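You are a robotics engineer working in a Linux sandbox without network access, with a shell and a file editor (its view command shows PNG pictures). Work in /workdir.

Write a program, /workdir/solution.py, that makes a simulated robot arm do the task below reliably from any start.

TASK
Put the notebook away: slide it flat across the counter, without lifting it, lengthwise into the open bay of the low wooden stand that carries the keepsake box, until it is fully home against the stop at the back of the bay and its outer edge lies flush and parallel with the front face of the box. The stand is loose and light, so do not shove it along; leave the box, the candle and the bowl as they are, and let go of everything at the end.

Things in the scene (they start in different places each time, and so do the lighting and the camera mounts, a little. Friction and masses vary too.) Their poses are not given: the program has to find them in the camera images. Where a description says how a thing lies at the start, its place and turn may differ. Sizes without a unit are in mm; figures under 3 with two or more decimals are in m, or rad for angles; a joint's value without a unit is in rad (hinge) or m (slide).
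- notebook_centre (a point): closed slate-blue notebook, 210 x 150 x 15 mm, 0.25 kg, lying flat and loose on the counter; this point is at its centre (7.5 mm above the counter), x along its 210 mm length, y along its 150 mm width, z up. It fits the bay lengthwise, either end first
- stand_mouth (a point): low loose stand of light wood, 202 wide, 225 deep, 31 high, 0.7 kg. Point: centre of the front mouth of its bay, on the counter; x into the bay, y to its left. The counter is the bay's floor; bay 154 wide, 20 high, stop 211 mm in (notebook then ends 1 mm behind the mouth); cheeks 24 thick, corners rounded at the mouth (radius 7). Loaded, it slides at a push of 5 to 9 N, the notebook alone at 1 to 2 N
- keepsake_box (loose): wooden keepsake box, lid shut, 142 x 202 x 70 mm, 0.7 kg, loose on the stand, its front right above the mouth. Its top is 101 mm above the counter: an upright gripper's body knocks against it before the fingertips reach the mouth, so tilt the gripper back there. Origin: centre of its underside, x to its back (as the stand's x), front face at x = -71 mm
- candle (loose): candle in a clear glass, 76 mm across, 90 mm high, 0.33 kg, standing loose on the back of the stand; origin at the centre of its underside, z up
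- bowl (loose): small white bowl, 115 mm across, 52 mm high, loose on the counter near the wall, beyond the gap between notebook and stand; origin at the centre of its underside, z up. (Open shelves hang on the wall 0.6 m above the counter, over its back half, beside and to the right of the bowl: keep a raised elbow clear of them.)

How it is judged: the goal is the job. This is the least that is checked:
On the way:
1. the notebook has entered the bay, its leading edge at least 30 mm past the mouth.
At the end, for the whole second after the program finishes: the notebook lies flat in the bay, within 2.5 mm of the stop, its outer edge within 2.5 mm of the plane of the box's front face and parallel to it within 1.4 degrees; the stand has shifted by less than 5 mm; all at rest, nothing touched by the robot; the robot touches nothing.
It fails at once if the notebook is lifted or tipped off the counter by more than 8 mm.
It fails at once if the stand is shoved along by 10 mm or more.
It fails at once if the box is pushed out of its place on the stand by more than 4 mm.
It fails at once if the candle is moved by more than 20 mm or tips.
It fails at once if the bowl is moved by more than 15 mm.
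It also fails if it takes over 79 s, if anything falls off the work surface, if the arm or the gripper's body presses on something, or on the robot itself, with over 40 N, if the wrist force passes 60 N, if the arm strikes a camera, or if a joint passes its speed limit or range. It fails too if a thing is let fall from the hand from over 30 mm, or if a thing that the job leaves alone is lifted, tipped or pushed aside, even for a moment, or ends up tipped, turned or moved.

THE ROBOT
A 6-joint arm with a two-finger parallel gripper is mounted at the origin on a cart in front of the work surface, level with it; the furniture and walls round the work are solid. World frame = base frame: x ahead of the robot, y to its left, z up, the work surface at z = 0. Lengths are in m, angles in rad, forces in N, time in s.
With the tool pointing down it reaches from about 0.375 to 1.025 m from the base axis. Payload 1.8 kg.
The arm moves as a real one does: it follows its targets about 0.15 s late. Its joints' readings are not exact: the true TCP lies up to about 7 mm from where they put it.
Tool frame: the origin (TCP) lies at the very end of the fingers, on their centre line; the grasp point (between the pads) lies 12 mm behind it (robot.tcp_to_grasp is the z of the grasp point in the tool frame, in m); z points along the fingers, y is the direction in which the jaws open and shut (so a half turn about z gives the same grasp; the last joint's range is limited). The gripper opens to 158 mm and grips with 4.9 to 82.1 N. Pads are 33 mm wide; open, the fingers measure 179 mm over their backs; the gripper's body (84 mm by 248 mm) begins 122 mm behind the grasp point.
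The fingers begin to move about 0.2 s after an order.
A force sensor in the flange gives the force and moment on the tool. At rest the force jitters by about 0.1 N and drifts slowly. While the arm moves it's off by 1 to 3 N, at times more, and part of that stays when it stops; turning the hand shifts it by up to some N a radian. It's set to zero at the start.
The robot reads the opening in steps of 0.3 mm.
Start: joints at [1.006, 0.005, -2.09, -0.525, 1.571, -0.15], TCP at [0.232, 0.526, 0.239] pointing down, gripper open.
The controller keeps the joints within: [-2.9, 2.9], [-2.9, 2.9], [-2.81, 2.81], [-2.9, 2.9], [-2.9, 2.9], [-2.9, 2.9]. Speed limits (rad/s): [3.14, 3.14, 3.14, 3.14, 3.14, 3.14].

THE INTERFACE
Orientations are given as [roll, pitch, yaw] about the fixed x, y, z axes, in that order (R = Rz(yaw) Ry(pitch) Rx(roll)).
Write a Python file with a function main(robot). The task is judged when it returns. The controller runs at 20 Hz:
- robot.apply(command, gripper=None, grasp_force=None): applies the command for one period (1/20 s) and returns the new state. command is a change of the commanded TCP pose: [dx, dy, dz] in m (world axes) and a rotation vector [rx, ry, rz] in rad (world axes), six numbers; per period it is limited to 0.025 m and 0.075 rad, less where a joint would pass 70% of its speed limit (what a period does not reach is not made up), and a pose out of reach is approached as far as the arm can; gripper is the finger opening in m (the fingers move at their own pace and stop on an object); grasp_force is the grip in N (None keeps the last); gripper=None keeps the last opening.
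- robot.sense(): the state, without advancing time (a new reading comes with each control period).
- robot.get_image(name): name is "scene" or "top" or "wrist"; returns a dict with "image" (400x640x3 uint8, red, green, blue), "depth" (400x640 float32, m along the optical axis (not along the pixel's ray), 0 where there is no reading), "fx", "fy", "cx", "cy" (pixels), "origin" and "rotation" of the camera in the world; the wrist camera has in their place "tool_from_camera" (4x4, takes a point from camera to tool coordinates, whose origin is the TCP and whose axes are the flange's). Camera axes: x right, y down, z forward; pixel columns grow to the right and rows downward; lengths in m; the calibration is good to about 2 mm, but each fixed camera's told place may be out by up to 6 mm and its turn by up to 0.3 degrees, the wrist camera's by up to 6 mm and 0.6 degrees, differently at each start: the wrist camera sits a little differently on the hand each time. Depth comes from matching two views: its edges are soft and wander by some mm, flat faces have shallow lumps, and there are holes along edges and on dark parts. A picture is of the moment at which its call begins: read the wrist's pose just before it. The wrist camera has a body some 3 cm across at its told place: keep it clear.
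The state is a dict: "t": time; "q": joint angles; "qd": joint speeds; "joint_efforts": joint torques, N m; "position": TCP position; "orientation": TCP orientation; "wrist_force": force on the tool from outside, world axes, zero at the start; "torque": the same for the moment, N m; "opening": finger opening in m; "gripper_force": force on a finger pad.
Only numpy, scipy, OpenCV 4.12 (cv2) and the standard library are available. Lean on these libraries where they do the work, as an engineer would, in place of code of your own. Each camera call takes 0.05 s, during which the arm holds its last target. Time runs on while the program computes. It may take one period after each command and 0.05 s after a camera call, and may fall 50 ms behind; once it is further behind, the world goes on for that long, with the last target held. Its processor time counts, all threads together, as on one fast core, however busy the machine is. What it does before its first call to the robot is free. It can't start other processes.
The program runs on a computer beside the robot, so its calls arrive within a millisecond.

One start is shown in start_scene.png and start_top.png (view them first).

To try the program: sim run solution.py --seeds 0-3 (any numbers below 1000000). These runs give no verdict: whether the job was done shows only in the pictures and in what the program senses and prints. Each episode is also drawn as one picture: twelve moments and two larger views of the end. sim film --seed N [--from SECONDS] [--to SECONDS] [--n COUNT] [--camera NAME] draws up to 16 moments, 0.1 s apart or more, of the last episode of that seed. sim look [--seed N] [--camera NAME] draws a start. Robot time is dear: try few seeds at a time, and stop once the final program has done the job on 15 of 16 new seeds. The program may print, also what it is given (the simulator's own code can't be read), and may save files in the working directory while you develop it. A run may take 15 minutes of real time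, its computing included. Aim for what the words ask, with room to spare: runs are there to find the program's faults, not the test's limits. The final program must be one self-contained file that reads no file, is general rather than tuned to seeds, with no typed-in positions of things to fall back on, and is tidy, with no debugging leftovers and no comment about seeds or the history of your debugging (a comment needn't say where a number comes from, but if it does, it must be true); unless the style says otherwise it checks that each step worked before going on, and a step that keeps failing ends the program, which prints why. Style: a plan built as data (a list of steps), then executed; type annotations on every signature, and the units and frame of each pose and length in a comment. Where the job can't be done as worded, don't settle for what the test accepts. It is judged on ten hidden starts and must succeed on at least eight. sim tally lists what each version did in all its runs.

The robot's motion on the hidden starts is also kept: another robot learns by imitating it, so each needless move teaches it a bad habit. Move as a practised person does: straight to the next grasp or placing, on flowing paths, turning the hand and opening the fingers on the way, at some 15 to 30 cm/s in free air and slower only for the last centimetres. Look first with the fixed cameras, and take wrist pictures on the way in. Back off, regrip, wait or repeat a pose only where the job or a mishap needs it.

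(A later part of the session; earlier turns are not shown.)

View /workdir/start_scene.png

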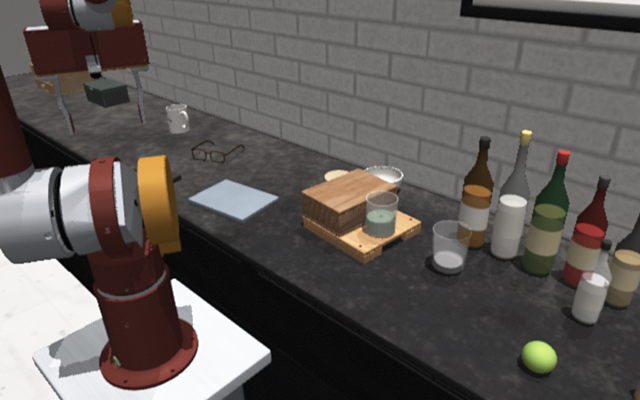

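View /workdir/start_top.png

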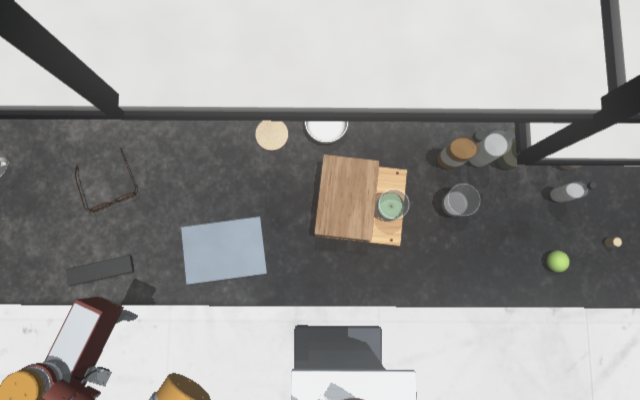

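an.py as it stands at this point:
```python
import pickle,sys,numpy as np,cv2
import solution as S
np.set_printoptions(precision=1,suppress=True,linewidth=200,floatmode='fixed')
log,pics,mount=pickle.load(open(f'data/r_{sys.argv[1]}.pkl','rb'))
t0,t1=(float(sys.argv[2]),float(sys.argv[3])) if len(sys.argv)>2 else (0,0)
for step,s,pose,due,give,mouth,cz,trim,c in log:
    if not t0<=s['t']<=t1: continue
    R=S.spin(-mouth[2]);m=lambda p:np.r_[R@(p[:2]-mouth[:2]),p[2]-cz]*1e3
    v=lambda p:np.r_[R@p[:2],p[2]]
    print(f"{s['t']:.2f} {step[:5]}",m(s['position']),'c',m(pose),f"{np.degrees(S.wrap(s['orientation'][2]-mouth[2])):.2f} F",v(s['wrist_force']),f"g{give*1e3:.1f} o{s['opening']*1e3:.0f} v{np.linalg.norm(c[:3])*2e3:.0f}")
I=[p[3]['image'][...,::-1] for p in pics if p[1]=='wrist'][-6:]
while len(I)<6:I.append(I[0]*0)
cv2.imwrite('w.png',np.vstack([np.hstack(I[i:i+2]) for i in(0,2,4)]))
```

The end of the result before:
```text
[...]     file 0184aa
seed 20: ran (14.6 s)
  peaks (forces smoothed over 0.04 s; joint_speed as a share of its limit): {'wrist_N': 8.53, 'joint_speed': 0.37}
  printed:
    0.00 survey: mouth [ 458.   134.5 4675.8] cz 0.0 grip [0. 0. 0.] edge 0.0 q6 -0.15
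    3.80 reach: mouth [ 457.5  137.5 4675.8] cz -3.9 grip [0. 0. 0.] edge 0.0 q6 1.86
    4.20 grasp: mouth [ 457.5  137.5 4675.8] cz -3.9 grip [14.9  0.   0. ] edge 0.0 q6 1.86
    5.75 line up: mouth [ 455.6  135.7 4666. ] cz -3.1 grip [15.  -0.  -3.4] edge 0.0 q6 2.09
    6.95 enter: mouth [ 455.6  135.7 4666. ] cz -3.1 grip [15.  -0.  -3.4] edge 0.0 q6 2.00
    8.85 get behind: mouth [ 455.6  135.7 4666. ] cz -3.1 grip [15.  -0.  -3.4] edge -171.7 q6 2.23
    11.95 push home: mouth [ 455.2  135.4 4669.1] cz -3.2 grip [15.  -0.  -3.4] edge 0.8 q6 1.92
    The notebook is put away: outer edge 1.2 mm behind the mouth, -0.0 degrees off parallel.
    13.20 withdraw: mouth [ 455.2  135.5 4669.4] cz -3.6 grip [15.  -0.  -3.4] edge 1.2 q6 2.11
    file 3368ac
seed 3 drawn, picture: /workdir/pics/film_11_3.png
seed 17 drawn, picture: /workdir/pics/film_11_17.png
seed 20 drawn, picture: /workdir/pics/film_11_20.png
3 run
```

```bash
cd /workdir; python3 an.py 9fffda 3.2 13.3 | awk 'NR%2==0 || NR>172'; cp w.png w1.png; python3 an.py 3368ac 3.2 9.6 | awk 'NR%2==0'
```

View /workdir/w.png

View /workdir/pics/film_11_3.png

```text
3.25 reach [-148.1  233.3   38.4] c [-147.1  231.2   28.1] -3.55 F [ 2.3 -1.1  0.5] g0.0 o158 v6
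3.35 reach [-147.9  233.2   31.6] c [-147.2  231.2   22.8] -3.57 F [ 2.8 -2.5 -0.8] g0.0 o158 v5
3.45 reach [-148.0  233.4   26.0] c [-147.3  231.2   18.0] -3.56 F [ 2.1 -2.5  0.5] g0.0 o158 v5
3.55 reach [-147.8  232.6   20.3] c [-147.4  231.2   13.9] -3.55 F [ 1.4 -2.3  0.6] g0.0 o158 v4
3.65 reach [-147.8  231.7   15.3] c [-147.5  231.2   10.8] -3.52 F [ 2.9 -2.1  0.2] g0.0 o158 v3
3.75 reach [-147.6  231.5   11.7] c [-147.6  231.2    8.8] -3.52 F [ 1.7 -2.0  0.2] g0.0 o158 v2
3.85 reach [-147.7  231.3    9.2] c [-147.6  231.2    8.1] -3.52 F [ 2.4 -2.4  0.0] g0.0 o158 v0
3.95 grasp [-147.6  231.1    7.9] c [-147.6  231.2    8.1] -3.52 F [ 2.4 -1.7 -0.0] g0.0 o158 v0
4.05 grasp [-147.7  231.3    7.8] c [-147.6  231.2    8.1] -3.52 F [ 2.1 -2.2  0.4] g0.0 o158 v0
4.15 grasp [-147.6  231.4    7.9] c [-147.6  231.2    8.1] -3.53 F [ 2.3 -1.8  0.3] g0.0 o158 v0
4.25 grasp [-147.7  231.2    7.8] c [-147.6  231.2    8.1] -3.52 F [ 1.6 -1.9 -0.1] g0.0 o150 v0
4.35 line  [-147.7  231.2    7.8] c [-147.6  229.2    8.1] -3.52 F [ 1.9 -1.8  0.1] g0.2 o150 v3
4.45 line  [-147.6  231.0    7.9] c [-147.4  223.7    8.1] -3.54 F [ 1.4 -0.3  4.4] g0.4 o150 v6
4.55 line  [-146.7  228.4    7.4] c [-147.2  214.9    8.1] -3.55 F [0.4 1.9 8.6] g0.4 o150 v9
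4.65 line  [-145.3  221.6    7.4] c [-146.9  203.4    8.1] -3.55 F [1.6 2.2 8.1] g0.4 o150 v12
4.75 line  [-143.7  211.6    7.5] c [-146.5  189.7    8.1] -3.50 F [2.0 2.5 7.8] g0.4 o150 v14
4.85 line  [-142.6  198.9    7.5] c [-145.9  174.0    8.1] -3.37 F [1.1 1.7 6.0] g0.4 o150 v16
4.95 line  [-142.1  184.1    7.6] c [-145.2  156.9    8.1] -3.17 F [1.3 0.3 7.2] g0.4 o150 v17
5.05 line  [-141.6  167.7    7.7] c [-144.3  138.9    8.1] -2.93 F [2.9 1.7 6.6] g0.4 o150 v18
5.15 line  [-140.9  150.1    7.8] c [-143.2  120.3    8.1] -2.67 F [2.3 1.7 7.2] g0.4 o150 v19
5.25 line  [-140.1  131.8    7.9] c [-142.0  101.6    8.1] -2.40 F [4.0 1.3 7.3] g0.4 o150 v19
5.35 line  [-139.2  113.2    7.9] c [-140.5   83.2    8.1] -2.12 F [2.2 2.3 7.1] g0.4 o150 v18
5.45 line  [-138.0   94.7    8.0] c [-138.9   65.6    8.1] -1.84 F [2.5 1.6 7.5] g0.4 o150 v17
5.55 line  [-136.7   76.9    8.1] c [-137.0   49.2    8.1] -1.57 F [3.0 1.9 5.5] g0.4 o150 v16
5.65 line  [-135.1   60.1    8.2] c [-134.9   34.4    8.1] -1.31 F [1.8 1.6 7.7] g0.4 o150 v14
5.75 line  [-133.3   44.7    8.3] c [-132.5   21.7    8.1] -1.08 F [1.5 1.6 7.4] g0.4 o150 v12
5.85 line  [-131.2   31.3    8.4] c [-129.9   11.5    8.1] -0.87 F [1.7 0.4 6.7] g0.4 o150 v10
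5.95 line  [-129.0   20.2    8.4] c [-127.0    4.3    8.1] -0.68 F [1.9 1.2 7.0] g0.4 o150 v7
6.05 line  [-127.3   11.6    8.5] c [-123.8    0.5    8.1] -0.43 F [2.1 0.0 7.6] g0.4 o150 v4
6.20 line  [-127.8    5.9    7.1] c [-121.0    1.1    6.8] 0.29 F [ 1.3 -0.0  7.2] g0.4 o150 v7
6.30 line  [-126.0    4.8    7.1] c [-117.5    1.0    6.8] 0.39 F [-1.4 -1.4  8.3] g0.4 o150 v3
6.40 line  [-122.4    4.4    7.1] c [-114.0    0.9    6.8] 0.34 F [-1.6 -1.1  7.9] g0.4 o150 v3
6.50 line  [-118.9    4.2    7.1] c [-110.7    0.8    6.8] 0.23 F [-1.2 -1.8  7.2] g0.4 o150 v3
6.60 line  [-115.5    4.0    7.1] c [-107.6    0.7    6.8] 0.10 F [-0.8 -1.7  8.0] g0.4 o150 v3
6.70 line  [-112.2    3.8    7.2] c [-104.6    0.6    6.8] -0.04 F [-0.9 -1.8  5.6] g0.4 o150 v3
6.80 line  [-109.0    3.6    7.2] c [-102.0    0.6    6.8] -0.12 F [ 0.6 -1.9  4.1] g0.4 o150 v3
6.95 enter [-104.5    2.8    7.1] c [-98.1   0.4   6.6] -0.15 F [-1.0 -1.6  4.8] g0.4 o150 v2
7.05 enter [-101.1    2.4    7.1] c [-95.4   0.5   6.6] -0.18 F [ 0.3 -1.4  5.4] g0.4 o150 v3
7.15 enter [-98.3   2.2   7.2] c [-92.3   0.6   6.6] -0.18 F [-0.0 -0.8  3.3] g0.4 o150 v3
7.25 enter [-94.7   1.8   7.2] c [-88.3   0.6   6.6] -0.19 F [ 0.5 -1.2  3.3] g0.4 o150 v4
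7.35 enter [-90.9   1.9   7.2] c [-83.2   0.7   6.6] -0.20 F [-0.6 -2.5  5.2] g0.4 o150 v5
7.45 enter [-86.1   2.2   7.2] c [-76.8   0.7   6.6] -0.21 F [-1.1 -2.1  6.4] g0.4 o150 v7
7.55 enter [-80.2   2.3   7.2] c [-69.7   0.7   6.6] -0.21 F [-0.4 -1.6  5.5] g0.4 o150 v7
7.65 enter [-73.4   2.3   7.2] c [-62.6   0.7   6.6] -0.22 F [-0.3 -2.3  6.6] g0.4 o150 v7
7.75 enter [-66.3   2.4   7.2] c [-56.1   0.7   6.6] -0.23 F [-0.6 -2.2  6.3] g0.4 o150 v6
7.85 enter [-59.6   2.4   7.2] c [-51.2   0.7   6.6] -0.25 F [ 0.5 -2.5  6.9] g0.4 o150 v5
7.95 enter [-54.1   2.4   7.2] c [-48.3   0.7   6.6] -0.26 F [-0.6 -2.3  7.2] g0.4 o150 v2
8.05 get b [-50.4   2.4   7.2] c [-47.9   0.7   6.2] -0.28 F [ 0.2 -1.9  7.0] g0.0 o150 v0
8.15 get b [-49.0   2.4   7.2] c [-47.9   0.7   6.2] -0.29 F [-0.3 -2.1  6.7] g0.0 o150 v0
8.25 get b [-47.6   0.6   6.2] c [-47.9   0.7   6.2] -0.26 F [ 1.8 -2.0  0.4] g0.0 o155 v0
8.35 get b [-47.8  -0.2   5.8] c [-48.8   0.6   9.0] -0.21 F [ 1.9 -1.3  0.4] g0.0 o157 v4
8.45 get b [-47.5  -1.2   5.9] c [-52.5   0.4  15.8] -0.19 F [ 2.3 -1.9 -1.4] g0.0 o158 v9
8.55 get b [-48.5  -2.4  10.6] c [-60.3   0.2  24.1] -0.28 F [ 4.0 -0.4 -1.2] g0.0 o158 v12
8.65 get b [-54.3  -4.6  17.6] c [-73.5   0.0  31.5] -0.26 F [ 3.1 -1.8  0.3] g0.0 o158 v16
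8.75 get b [-65.1  -4.6  25.2] c [-93.0   0.0  35.8] -0.28 F [ 3.4 -1.9 -0.3] g0.0 o158 v21
8.85 get b [-81.6  -4.0  31.0] c [-115.5    0.0   38.3] -0.29 F [ 3.0 -2.3  0.3] g0.0 o158 v23
8.95 get b [-102.0   -3.8   34.2] c [-138.8   -0.0   39.4] -0.26 F [ 3.3 -1.4  0.5] g0.0 o151 v23
9.05 get b [-124.5   -3.6   35.8] c [-160.8   -0.0   38.9] -0.23 F [ 1.3 -0.9 -0.7] g0.0 o125 v22
9.15 get b [-146.7   -3.2   36.6] c [-179.8    0.0   36.8] -0.22 F [ 3.2 -1.1 -0.7] g0.0 o96 v18
9.25 get b [-167.2   -1.2   37.3] c [-193.7    0.0   33.2] -0.26 F [ 1.4 -1.8  1.3] g0.0 o78 v13
9.35 get b [-183.1   -1.4   34.4] c [-200.8    0.0   28.0] -0.22 F [ 1.4 -2.7  0.6] g0.0 o75 v8
9.45 get b [-193.7   -1.5   29.5] c [-202.9    0.0   22.2] -0.15 F [ 1.9 -2.3  1.7] g0.0 o75 v6
9.55 get b [-198.2   -3.5   22.3] c [-203.3    0.0   16.8] 0.00 F [ 2.7 -2.7  0.1] g0.0 o75 v5
9.65 get b [-200.9   -2.1   17.4] c [-202.2    0.0   12.4] -0.01 F [ 2.3 -2.1  0.0] g0.0 o75 v4
9.75 get b [-201.5   -1.2   12.9] c [-200.0   -0.0    9.1] -0.02 F [ 2.7 -1.5  0.4] g0.0 o75 v4
9.85 get b [-202.1    0.5   10.2] c [-196.7   -0.0    7.3] -0.04 F [ 2.6 -1.9  0.3] g0.0 o75 v4
9.95 push  [-201.6    1.9    8.8] c [-192.8    0.0    7.1] 0.16 F [ 2.0 -1.5  0.9] g0.0 o75 v4
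10.05 push  [-197.5    0.6    7.4] c [-188.4    0.0    7.1] 0.21 F [ 1.4 -1.9 -0.8] g0.0 o75 v4
10.15 push  [-192.6    0.2    6.9] c [-183.7   -0.0    7.1] 0.16 F [ 2.1 -1.9 -0.2] g0.0 o75 v5
10.25 push  [-187.5   -0.3    6.4] c [-178.8   -0.0    7.1] 0.10 F [ 2.7 -2.0 -0.3] g0.0 o75 v5
10.35 push  [-181.9   -0.4    6.1] c [-173.0   -0.0    7.1] 0.07 F [ 2.4 -2.2 -0.2] g0.0 o75 v6
10.45 push  [-176.2   -0.2    6.1] c [-165.6   -0.0    7.1] 0.04 F [ 1.1 -2.8  0.4] g0.0 o75 v8
10.55 push  [-169.0   -0.3    5.9] c [-156.9   -0.0    7.1] 0.03 F [ 0.4 -2.0  1.3] g0.0 o75 v9
10.65 push  [-160.4   -0.5    5.8] c [-146.9   -0.0    7.1] 0.03 F [ 0.8 -3.0 -0.5] g0.0 o75 v10
10.75 push  [-150.8   -0.6    5.7] c [-135.9    0.0    7.1] 0.03 F [ 0.6 -1.2 -0.2] g0.0 o75 v11
10.85 push  [-140.0   -0.7    5.9] c [-124.1    0.0    7.1] 0.02 F [ 0.9 -0.8 -0.8] g0.0 o75 v12
10.95 push  [-128.5   -0.5    6.3] c [-111.6    0.0    7.1] 0.00 F [ 1.2 -1.8 -1.1] g0.0 o75 v13
11.10 push  [-110.6    0.9    7.9] c [-92.7   0.3   7.2] -0.20 F [ 3.7 -1.5 -0.3] g0.0 o75 v26
11.20 push  [-100.0    1.7    8.5] c [-80.4   0.2   7.2] -0.06 F [-0.3 -1.0  0.4] g0.0 o75 v12
11.30 push  [-86.2   1.6   8.5] c [-68.7   0.2   7.2] -0.12 F [ 0.5 -2.6 -0.1] g0.0 o75 v11
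11.40 push  [-73.4   1.7   8.5] c [-57.8   0.2   7.2] -0.15 F [ 1.7 -1.6 -0.4] g0.0 o75 v11
11.50 push  [-62.5   1.3   8.0] c [-48.0   0.1   7.1] -0.11 F [ 1.2 -1.9  0.7] g0.0 o75 v10
11.60 push  [-52.1   0.7   7.3] c [-39.2   0.1   7.1] -0.08 F [ 1.6 -2.0  0.6] g0.0 o75 v8
11.70 push  [-43.0   0.4   7.0] c [-31.8   0.1   7.1] -0.06 F [ 1.5 -2.1  1.1] g0.0 o75 v7
11.80 push  [-35.0   0.2   6.8] c [-25.8   0.0   7.1] -0.05 F [ 1.0 -2.5  0.3] g0.0 o75 v6
11.90 push  [-28.5   0.0   6.6] c [-21.4   0.0   7.1] -0.04 F [ 1.6 -1.3  1.2] g0.0 o75 v4
11.95 push  [-25.8  -0.0   6.6] c [-19.8   0.0   7.1] -0.03 F [ 1.2 -0.9  0.4] g0.0 o75 v3
12.00 push  [-23.5  -0.1   6.6] c [-18.8   0.0   7.1] -0.03 F [ 1.2 -1.4  0.6] g0.0 o75 v2
12.05 push  [-21.6  -0.1   6.6] c [-18.2   0.0   7.1] -0.03 F [ 1.8 -2.2  0.5] g0.0 o75 v1
12.10 push  [-20.2  -0.1   6.6] c [-17.8   0.0   7.1] -0.02 F [ 1.9 -2.3  1.3] g0.0 o75 v1
12.15 push  [-19.3  -0.2   6.6] c [-17.5   0.0   7.1] -0.02 F [ 1.6 -2.0  1.1] g0.0 o75 v1
12.20 push  [-18.7  -0.2   6.6] c [-17.1   0.0   7.1] -0.01 F [ 1.4 -2.4  0.8] g0.0 o75 v1
12.25 push  [-18.2  -0.2   6.6] c [-16.8   0.0   7.1] -0.00 F [ 1.5 -1.8  1.0] g0.0 o75 v1
12.30 push  [-17.8  -0.2   6.6] c [-16.4   0.0   7.1] 0.01 F [ 1.2 -2.1  0.9] g0.0 o75 v1
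12.35 push  [-17.5  -0.2   6.6] c [-16.0   0.0   7.1] 0.01 F [ 1.2 -1.6  0.7] g0.0 o75 v1
12.40 push  [-17.1  -0.2   6.6] c [-15.7   0.0   7.1] 0.01 F [ 1.5 -1.8  1.2] g0.0 o75 v1
12.45 push  [-16.7  -0.2   6.6] c [-15.3   0.0   7.1] 0.02 F [ 1.6 -1.9  0.8] g0.0 o75 v1
12.50 push  [-16.4  -0.2   6.6] c [-15.0   0.0   7.1] 0.02 F [ 1.4 -1.9  0.9] g0.0 o75 v1
12.55 push  [-16.0  -0.2   6.6] c [-14.6   0.0   7.1] 0.01 F [ 1.4 -2.2  0.8] g0.0 o75 v1
12.60 push  [-15.6  -0.2   6.6] c [-14.2   0.0   7.1] 0.01 F [ 1.2 -1.9  1.0] g0.0 o75 v1
12.65 push  [-15.2  -0.2   6.6] c [-13.9   0.0   7.1] 0.01 F [ 1.4 -1.9  0.5] g0.0 o75 v1
12.70 push  [-14.9  -0.2   6.6] c [-13.5   0.0   7.1] 0.01 F [ 1.1 -2.1  0.5] g0.0 o75 v1
12.75 push  [-14.6  -0.2   6.6] c [-13.2   0.0   7.1] 0.00 F [ 1.3 -2.3  1.2] g0.0 o75 v1
12.80 push  [-14.6  -0.1   6.5] c [-12.8   0.0   7.1] 0.01 F [-0.0 -2.4  1.8] g0.0 o75 v1
12.85 push  [-14.5  -0.1   6.5] c [-12.4   0.0   7.1] 0.02 F [-0.7 -2.9  2.5] g0.0 o75 v1
12.90 withd [-14.5  -0.1   6.5] c [-15.2  -0.1   6.5] 0.02 F [-2.0 -2.9  3.2] g0.0 o75 v6
12.95 withd [-14.5  -0.1   6.4] c [-17.0  -0.1   6.6] 0.02 F [-1.9 -2.8  3.4] g0.0 o75 v4
13.00 withd [-14.5  -0.1   6.3] c [-20.0  -0.1   6.9] 0.02 F [-2.0 -2.7  3.7] g0.0 o75 v6
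13.05 withd [-14.6  -0.1   6.4] c [-24.0  -0.0   7.7] -0.15 F [ 0.3 -1.2  0.5] g0.0 o75 v8
13.10 withd [-15.0  -0.5   6.6] c [-29.1  -0.0   9.0] -0.31 F [ 3.1 -1.6  1.0] g0.0 o75 v11
13.15 withd [-17.9  -2.3   5.6] c [-35.2  -0.0  11.1] -0.33 F [ 4.1 -0.3 -0.7] g0.0 o75 v13
13.20 withd [-22.8  -4.9   5.0] c [-41.9   0.0  13.7] -0.21 F [ 2.6 -3.2 -1.3] g0.0 o75 v14
13.25 withd [-28.3  -5.6   6.2] c [-49.0  -0.0  16.6] -0.15 F [ 3.4 -3.6 -1.5] g0.0 o75 v15
13.30 withd [-34.4  -4.5   8.9] c [-56.3  -0.0  19.6] -0.15 F [ 3.8 -3.1 -0.2] g0.0 o75 v16
3.25 reach [-132.8   80.0   34.3] c [-131.6   78.4   25.0] 11.34 F [8.4 6.4 2.6] g0.0 o158 v5
3.35 reach [-132.9   79.7   27.7] c [-131.6   78.4   20.0] 11.36 F [8.0 5.7 1.5] g0.0 o158 v5
3.45 reach [-133.2   80.9   23.2] c [-131.7   78.4   15.6] 11.29 F [9.0 6.3 1.7] g0.0 o158 v4
3.55 reach [-133.0   79.9   18.0] c [-131.8   78.3   12.1] 11.31 F [8.5 5.1 1.3] g0.0 o158 v3
3.65 reach [-132.3   78.9   13.4] c [-131.9   78.3    9.6] 11.32 F [8.8 6.1 1.4] g0.0 o158 v2
3.75 reach [-132.3   78.6   10.4] c [-131.9   78.3    8.2] 11.32 F [9.0 6.2 1.8] g0.0 o158 v1
3.85 grasp [-132.1   78.4    8.5] c [-131.9   78.3    8.1] 11.31 F [9.0 5.2 2.0] g0.0 o158 v0
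3.95 grasp [-132.1   78.3    7.8] c [-131.9   78.3    8.1] 11.31 F [9.1 5.4 2.0] g0.0 o158 v0
4.05 grasp [-132.1   78.5    7.9] c [-131.9   78.3    8.1] 11.30 F [8.6 5.8 1.6] g0.0 o158 v0
4.15 grasp [-132.1   78.4    7.8] c [-131.9   78.3    8.1] 11.30 F [9.0 5.6 1.5] g0.0 o151 v0
4.25 line  [-132.1   78.3    7.8] c [-131.9   77.5    8.1] 11.31 F [8.9 5.7 2.0] g0.1 o150 v2
4.35 line  [-131.9   78.2    7.9] c [-131.9   71.9    8.1] 11.17 F [7.7 6.9 3.1] g0.3 o150 v7
4.45 line  [-130.7   76.9    7.6] c [-131.7   62.0    8.1] 10.33 F [ 7.4 10.6  7.1] g0.4 o150 v11
4.55 line  [-128.6   70.5    7.4] c [-131.3   49.4    8.1] 8.94 F [ 6.7 10.6  9.3] g0.4 o150 v13
4.65 line  [-128.2   59.6    7.4] c [-130.5   35.7    8.1] 7.29 F [8.2 9.2 7.4] g0.4 o150 v14
4.75 line  [-128.1   46.9    7.5] c [-129.3   22.4    8.1] 5.39 F [9.1 8.7 7.0] g0.4 o150 v13
4.85 line  [-127.4   33.4    7.5] c [-127.6   11.0    8.1] 3.50 F [9.5 8.3 6.4] g0.4 o150 v11
4.95 line  [-126.1   21.2    7.5] c [-125.2    3.0    8.1] 1.80 F [8.7 7.3 6.3] g0.4 o150 v7
5.05 line  [-124.4   11.5    7.5] c [-122.1   -0.0    8.1] 0.48 F [9.1 7.4 5.9] g0.4 o150 v4
5.20 line  [-123.6    4.4    7.1] c [-118.8    0.7    7.5] 0.43 F [8.6 7.1 5.5] g0.4 o150 v3
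5.30 line  [-121.9    1.6    7.2] c [-115.4    0.5    7.5] 0.46 F [8.2 7.7 7.5] g0.4 o150 v3
5.40 line  [-120.3   -0.0    7.3] c [-112.2    0.4    7.5] 0.49 F [6.4 7.3 8.8] g0.4 o150 v3
5.50 line  [-117.1   -1.9    6.4] c [-109.0    0.2    7.5] 0.44 F [6.7 6.5 6.7] g0.4 o150 v3
5.60 line  [-114.6   -2.8    6.2] c [-106.1    0.1    7.5] 0.34 F [5.9 5.4 8.2] g0.4 o150 v3
5.70 line  [-111.9   -3.0    6.2] c [-103.4    0.0    7.5] 0.22 F [5.8 4.7 8.1] g0.4 o150 v3
5.85 enter [-108.1   -3.4    6.0] c [-99.7  -0.1   7.3] 0.09 F [6.0 5.0 7.1] g0.4 o150 v5
5.95 enter [-106.0   -3.5    6.0] c [-97.0  -0.1   7.3] 0.07 F [6.3 4.7 9.1] g0.4 o150 v3
6.05 enter [-103.4   -3.5    5.9] c [-94.1  -0.0   7.3] 0.09 F [6.1 4.9 7.3] g0.4 o150 v3
6.15 enter [-100.7   -3.5    5.9] c [-90.4  -0.0   7.3] 0.08 F [5.0 5.2 9.4] g0.4 o150 v4
6.25 enter [-97.5  -3.5   5.9] c [-86.0  -0.0   7.3] 0.13 F [5.3 5.3 8.9] g0.4 o150 v5
6.35 enter [-93.7  -3.5   5.9] c [-80.2  -0.0   7.3] 0.12 F [5.0 4.8 8.3] g0.4 o150 v6
6.45 enter [-88.4  -3.4   5.9] c [-73.3  -0.0   7.3] 0.14 F [6.6 4.9 9.2] g0.4 o150 v7
6.55 enter [-82.4  -3.1   5.9] c [-66.1  -0.0   7.3] 0.20 F [5.8 7.5 5.7] g0.4 o150 v7
6.65 enter [-74.9  -2.9   6.0] c [-59.2  -0.0   7.3] 0.14 F [5.1 6.9 7.5] g0.4 o150 v7
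6.75 enter [-67.9  -2.8   6.0] c [-53.5  -0.0   7.3] 0.10 F [4.7 6.4 7.6] g0.4 o150 v5
6.85 enter [-61.8  -2.7   6.0] c [-49.5  -0.0   7.3] 0.09 F [6.0 7.1 7.5] g0.4 o150 v3
6.95 enter [-57.2  -2.6   6.0] c [-48.0  -0.0   7.3] 0.07 F [5.9 6.1 8.1] g0.4 o150 v1
7.05 get b [-54.7  -2.6   6.0] c [-48.0  -0.0   6.9] 0.06 F [5.5 6.6 8.7] g0.0 o150 v0
7.15 get b [-54.1  -2.6   6.0] c [-48.0  -0.0   6.9] 0.07 F [5.5 7.0 7.8] g0.0 o150 v0
7.25 get b [-51.6  -5.2   4.5] c [-48.3  -0.0   7.6] 0.15 F [8.8 2.6 2.8] g0.0 o157 v2
7.35 get b [-50.8  -4.9   4.8] c [-51.3  -0.0  12.6] 0.09 F [6.9 4.2 0.3] g0.0 o158 v7
7.45 get b [-49.6  -3.7   8.4] c [-58.2  -0.0  20.2] 0.03 F [9.4 6.1 1.5] g0.0 o158 v11
7.55 get b [-51.8  -3.4  14.5] c [-69.7  -0.0  28.2] -0.27 F [11.8  5.7 -0.5] g0.0 o158 v15
7.65 get b [-61.5  -1.0  23.5] c [-86.7  -0.0  34.0] -0.35 F [9.8 6.6 0.9] g0.0 o158 v19
7.75 get b [-75.6  -0.3  30.2] c [-108.2   -0.0   37.3] -0.39 F [10.3  5.3  1.8] g0.0 o158 v22
7.85 get b [-94.9  -0.1  34.6] c [-131.3    0.0   39.0] -0.38 F [ 8.9  5.3 -0.7] g0.0 o158 v23
7.95 get b [-118.1    1.7   40.0] c [-154.2   -0.0   39.3] -0.42 F [8.2 4.7 2.1] g0.0 o139 v23
8.05 get b [-140.8    2.1   41.3] c [-174.9    0.0   38.0] -0.42 F [7.9 5.5 1.6] g0.0 o111 v20
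8.15 get b [-162.2    1.8   40.5] c [-191.6   -0.0   35.2] -0.37 F [8.4 6.1 1.7] g0.0 o83 v16
8.25 get b [-180.5    2.0   38.4] c [-202.4   -0.0   30.8] -0.35 F [9.3 5.2 1.7] g0.0 o76 v10
8.35 get b [-194.7    1.7   34.0] c [-206.2   -0.0   25.0] -0.27 F [8.2 4.8 2.7] g0.0 o75 v6
8.45 get b [-201.5    0.0   27.3] c [-207.4   -0.0   19.4] -0.11 F [9.1 5.8 2.0] g0.0 o75 v6
8.55 get b [-203.3   -2.6   19.5] c [-207.0   -0.0   14.5] 0.03 F [9.8 4.3 0.3] g0.0 o75 v5
8.65 get b [-205.1   -1.6   14.9] c [-205.3   -0.0   10.6] 0.02 F [9.2 5.0 1.0] g0.0 o75 v4
8.75 get b [-205.9   -0.2   11.6] c [-202.6    0.0    8.0] -0.05 F [10.2  4.8  0.9] g0.0 o75 v4
8.85 get b [-207.0    1.2   10.3] c [-198.9    0.0    7.1] -0.02 F [9.0 5.0 2.3] g0.0 o75 v4
8.95 push  [-204.6   -0.8    8.2] c [-194.7    0.0    7.1] 0.21 F [8.9 4.2 1.3] g0.0 o75 v4
9.05 push  [-199.3   -1.8    6.0] c [-190.2   -0.0    7.1] 0.23 F [8.9 5.8 0.9] g0.0 o75 v5
9.15 push  [-193.8   -2.6    4.0] c [-185.4   -0.0    7.1] 0.22 F [9.7 4.9 1.3] g0.0 o75 v5
9.25 push  [-188.2   -1.6    4.6] c [-180.2    0.0    7.1] 0.12 F [8.9 5.1 1.0] g0.0 o75 v5
9.35 push  [-183.1   -1.5    5.1] c [-173.8   -0.0    7.1] 0.10 F [8.1 5.5 1.3] g0.0 o75 v7
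9.45 push  [-176.4   -0.9    5.6] c [-166.0    0.0    7.1] 0.04 F [8.2 5.3 0.4] g0.0 o75 v8
9.55 push  [-169.2   -0.6    6.2] c [-157.0    0.0    7.1] 0.01 F [8.9 6.1 1.0] g0.0 o75 v9
```

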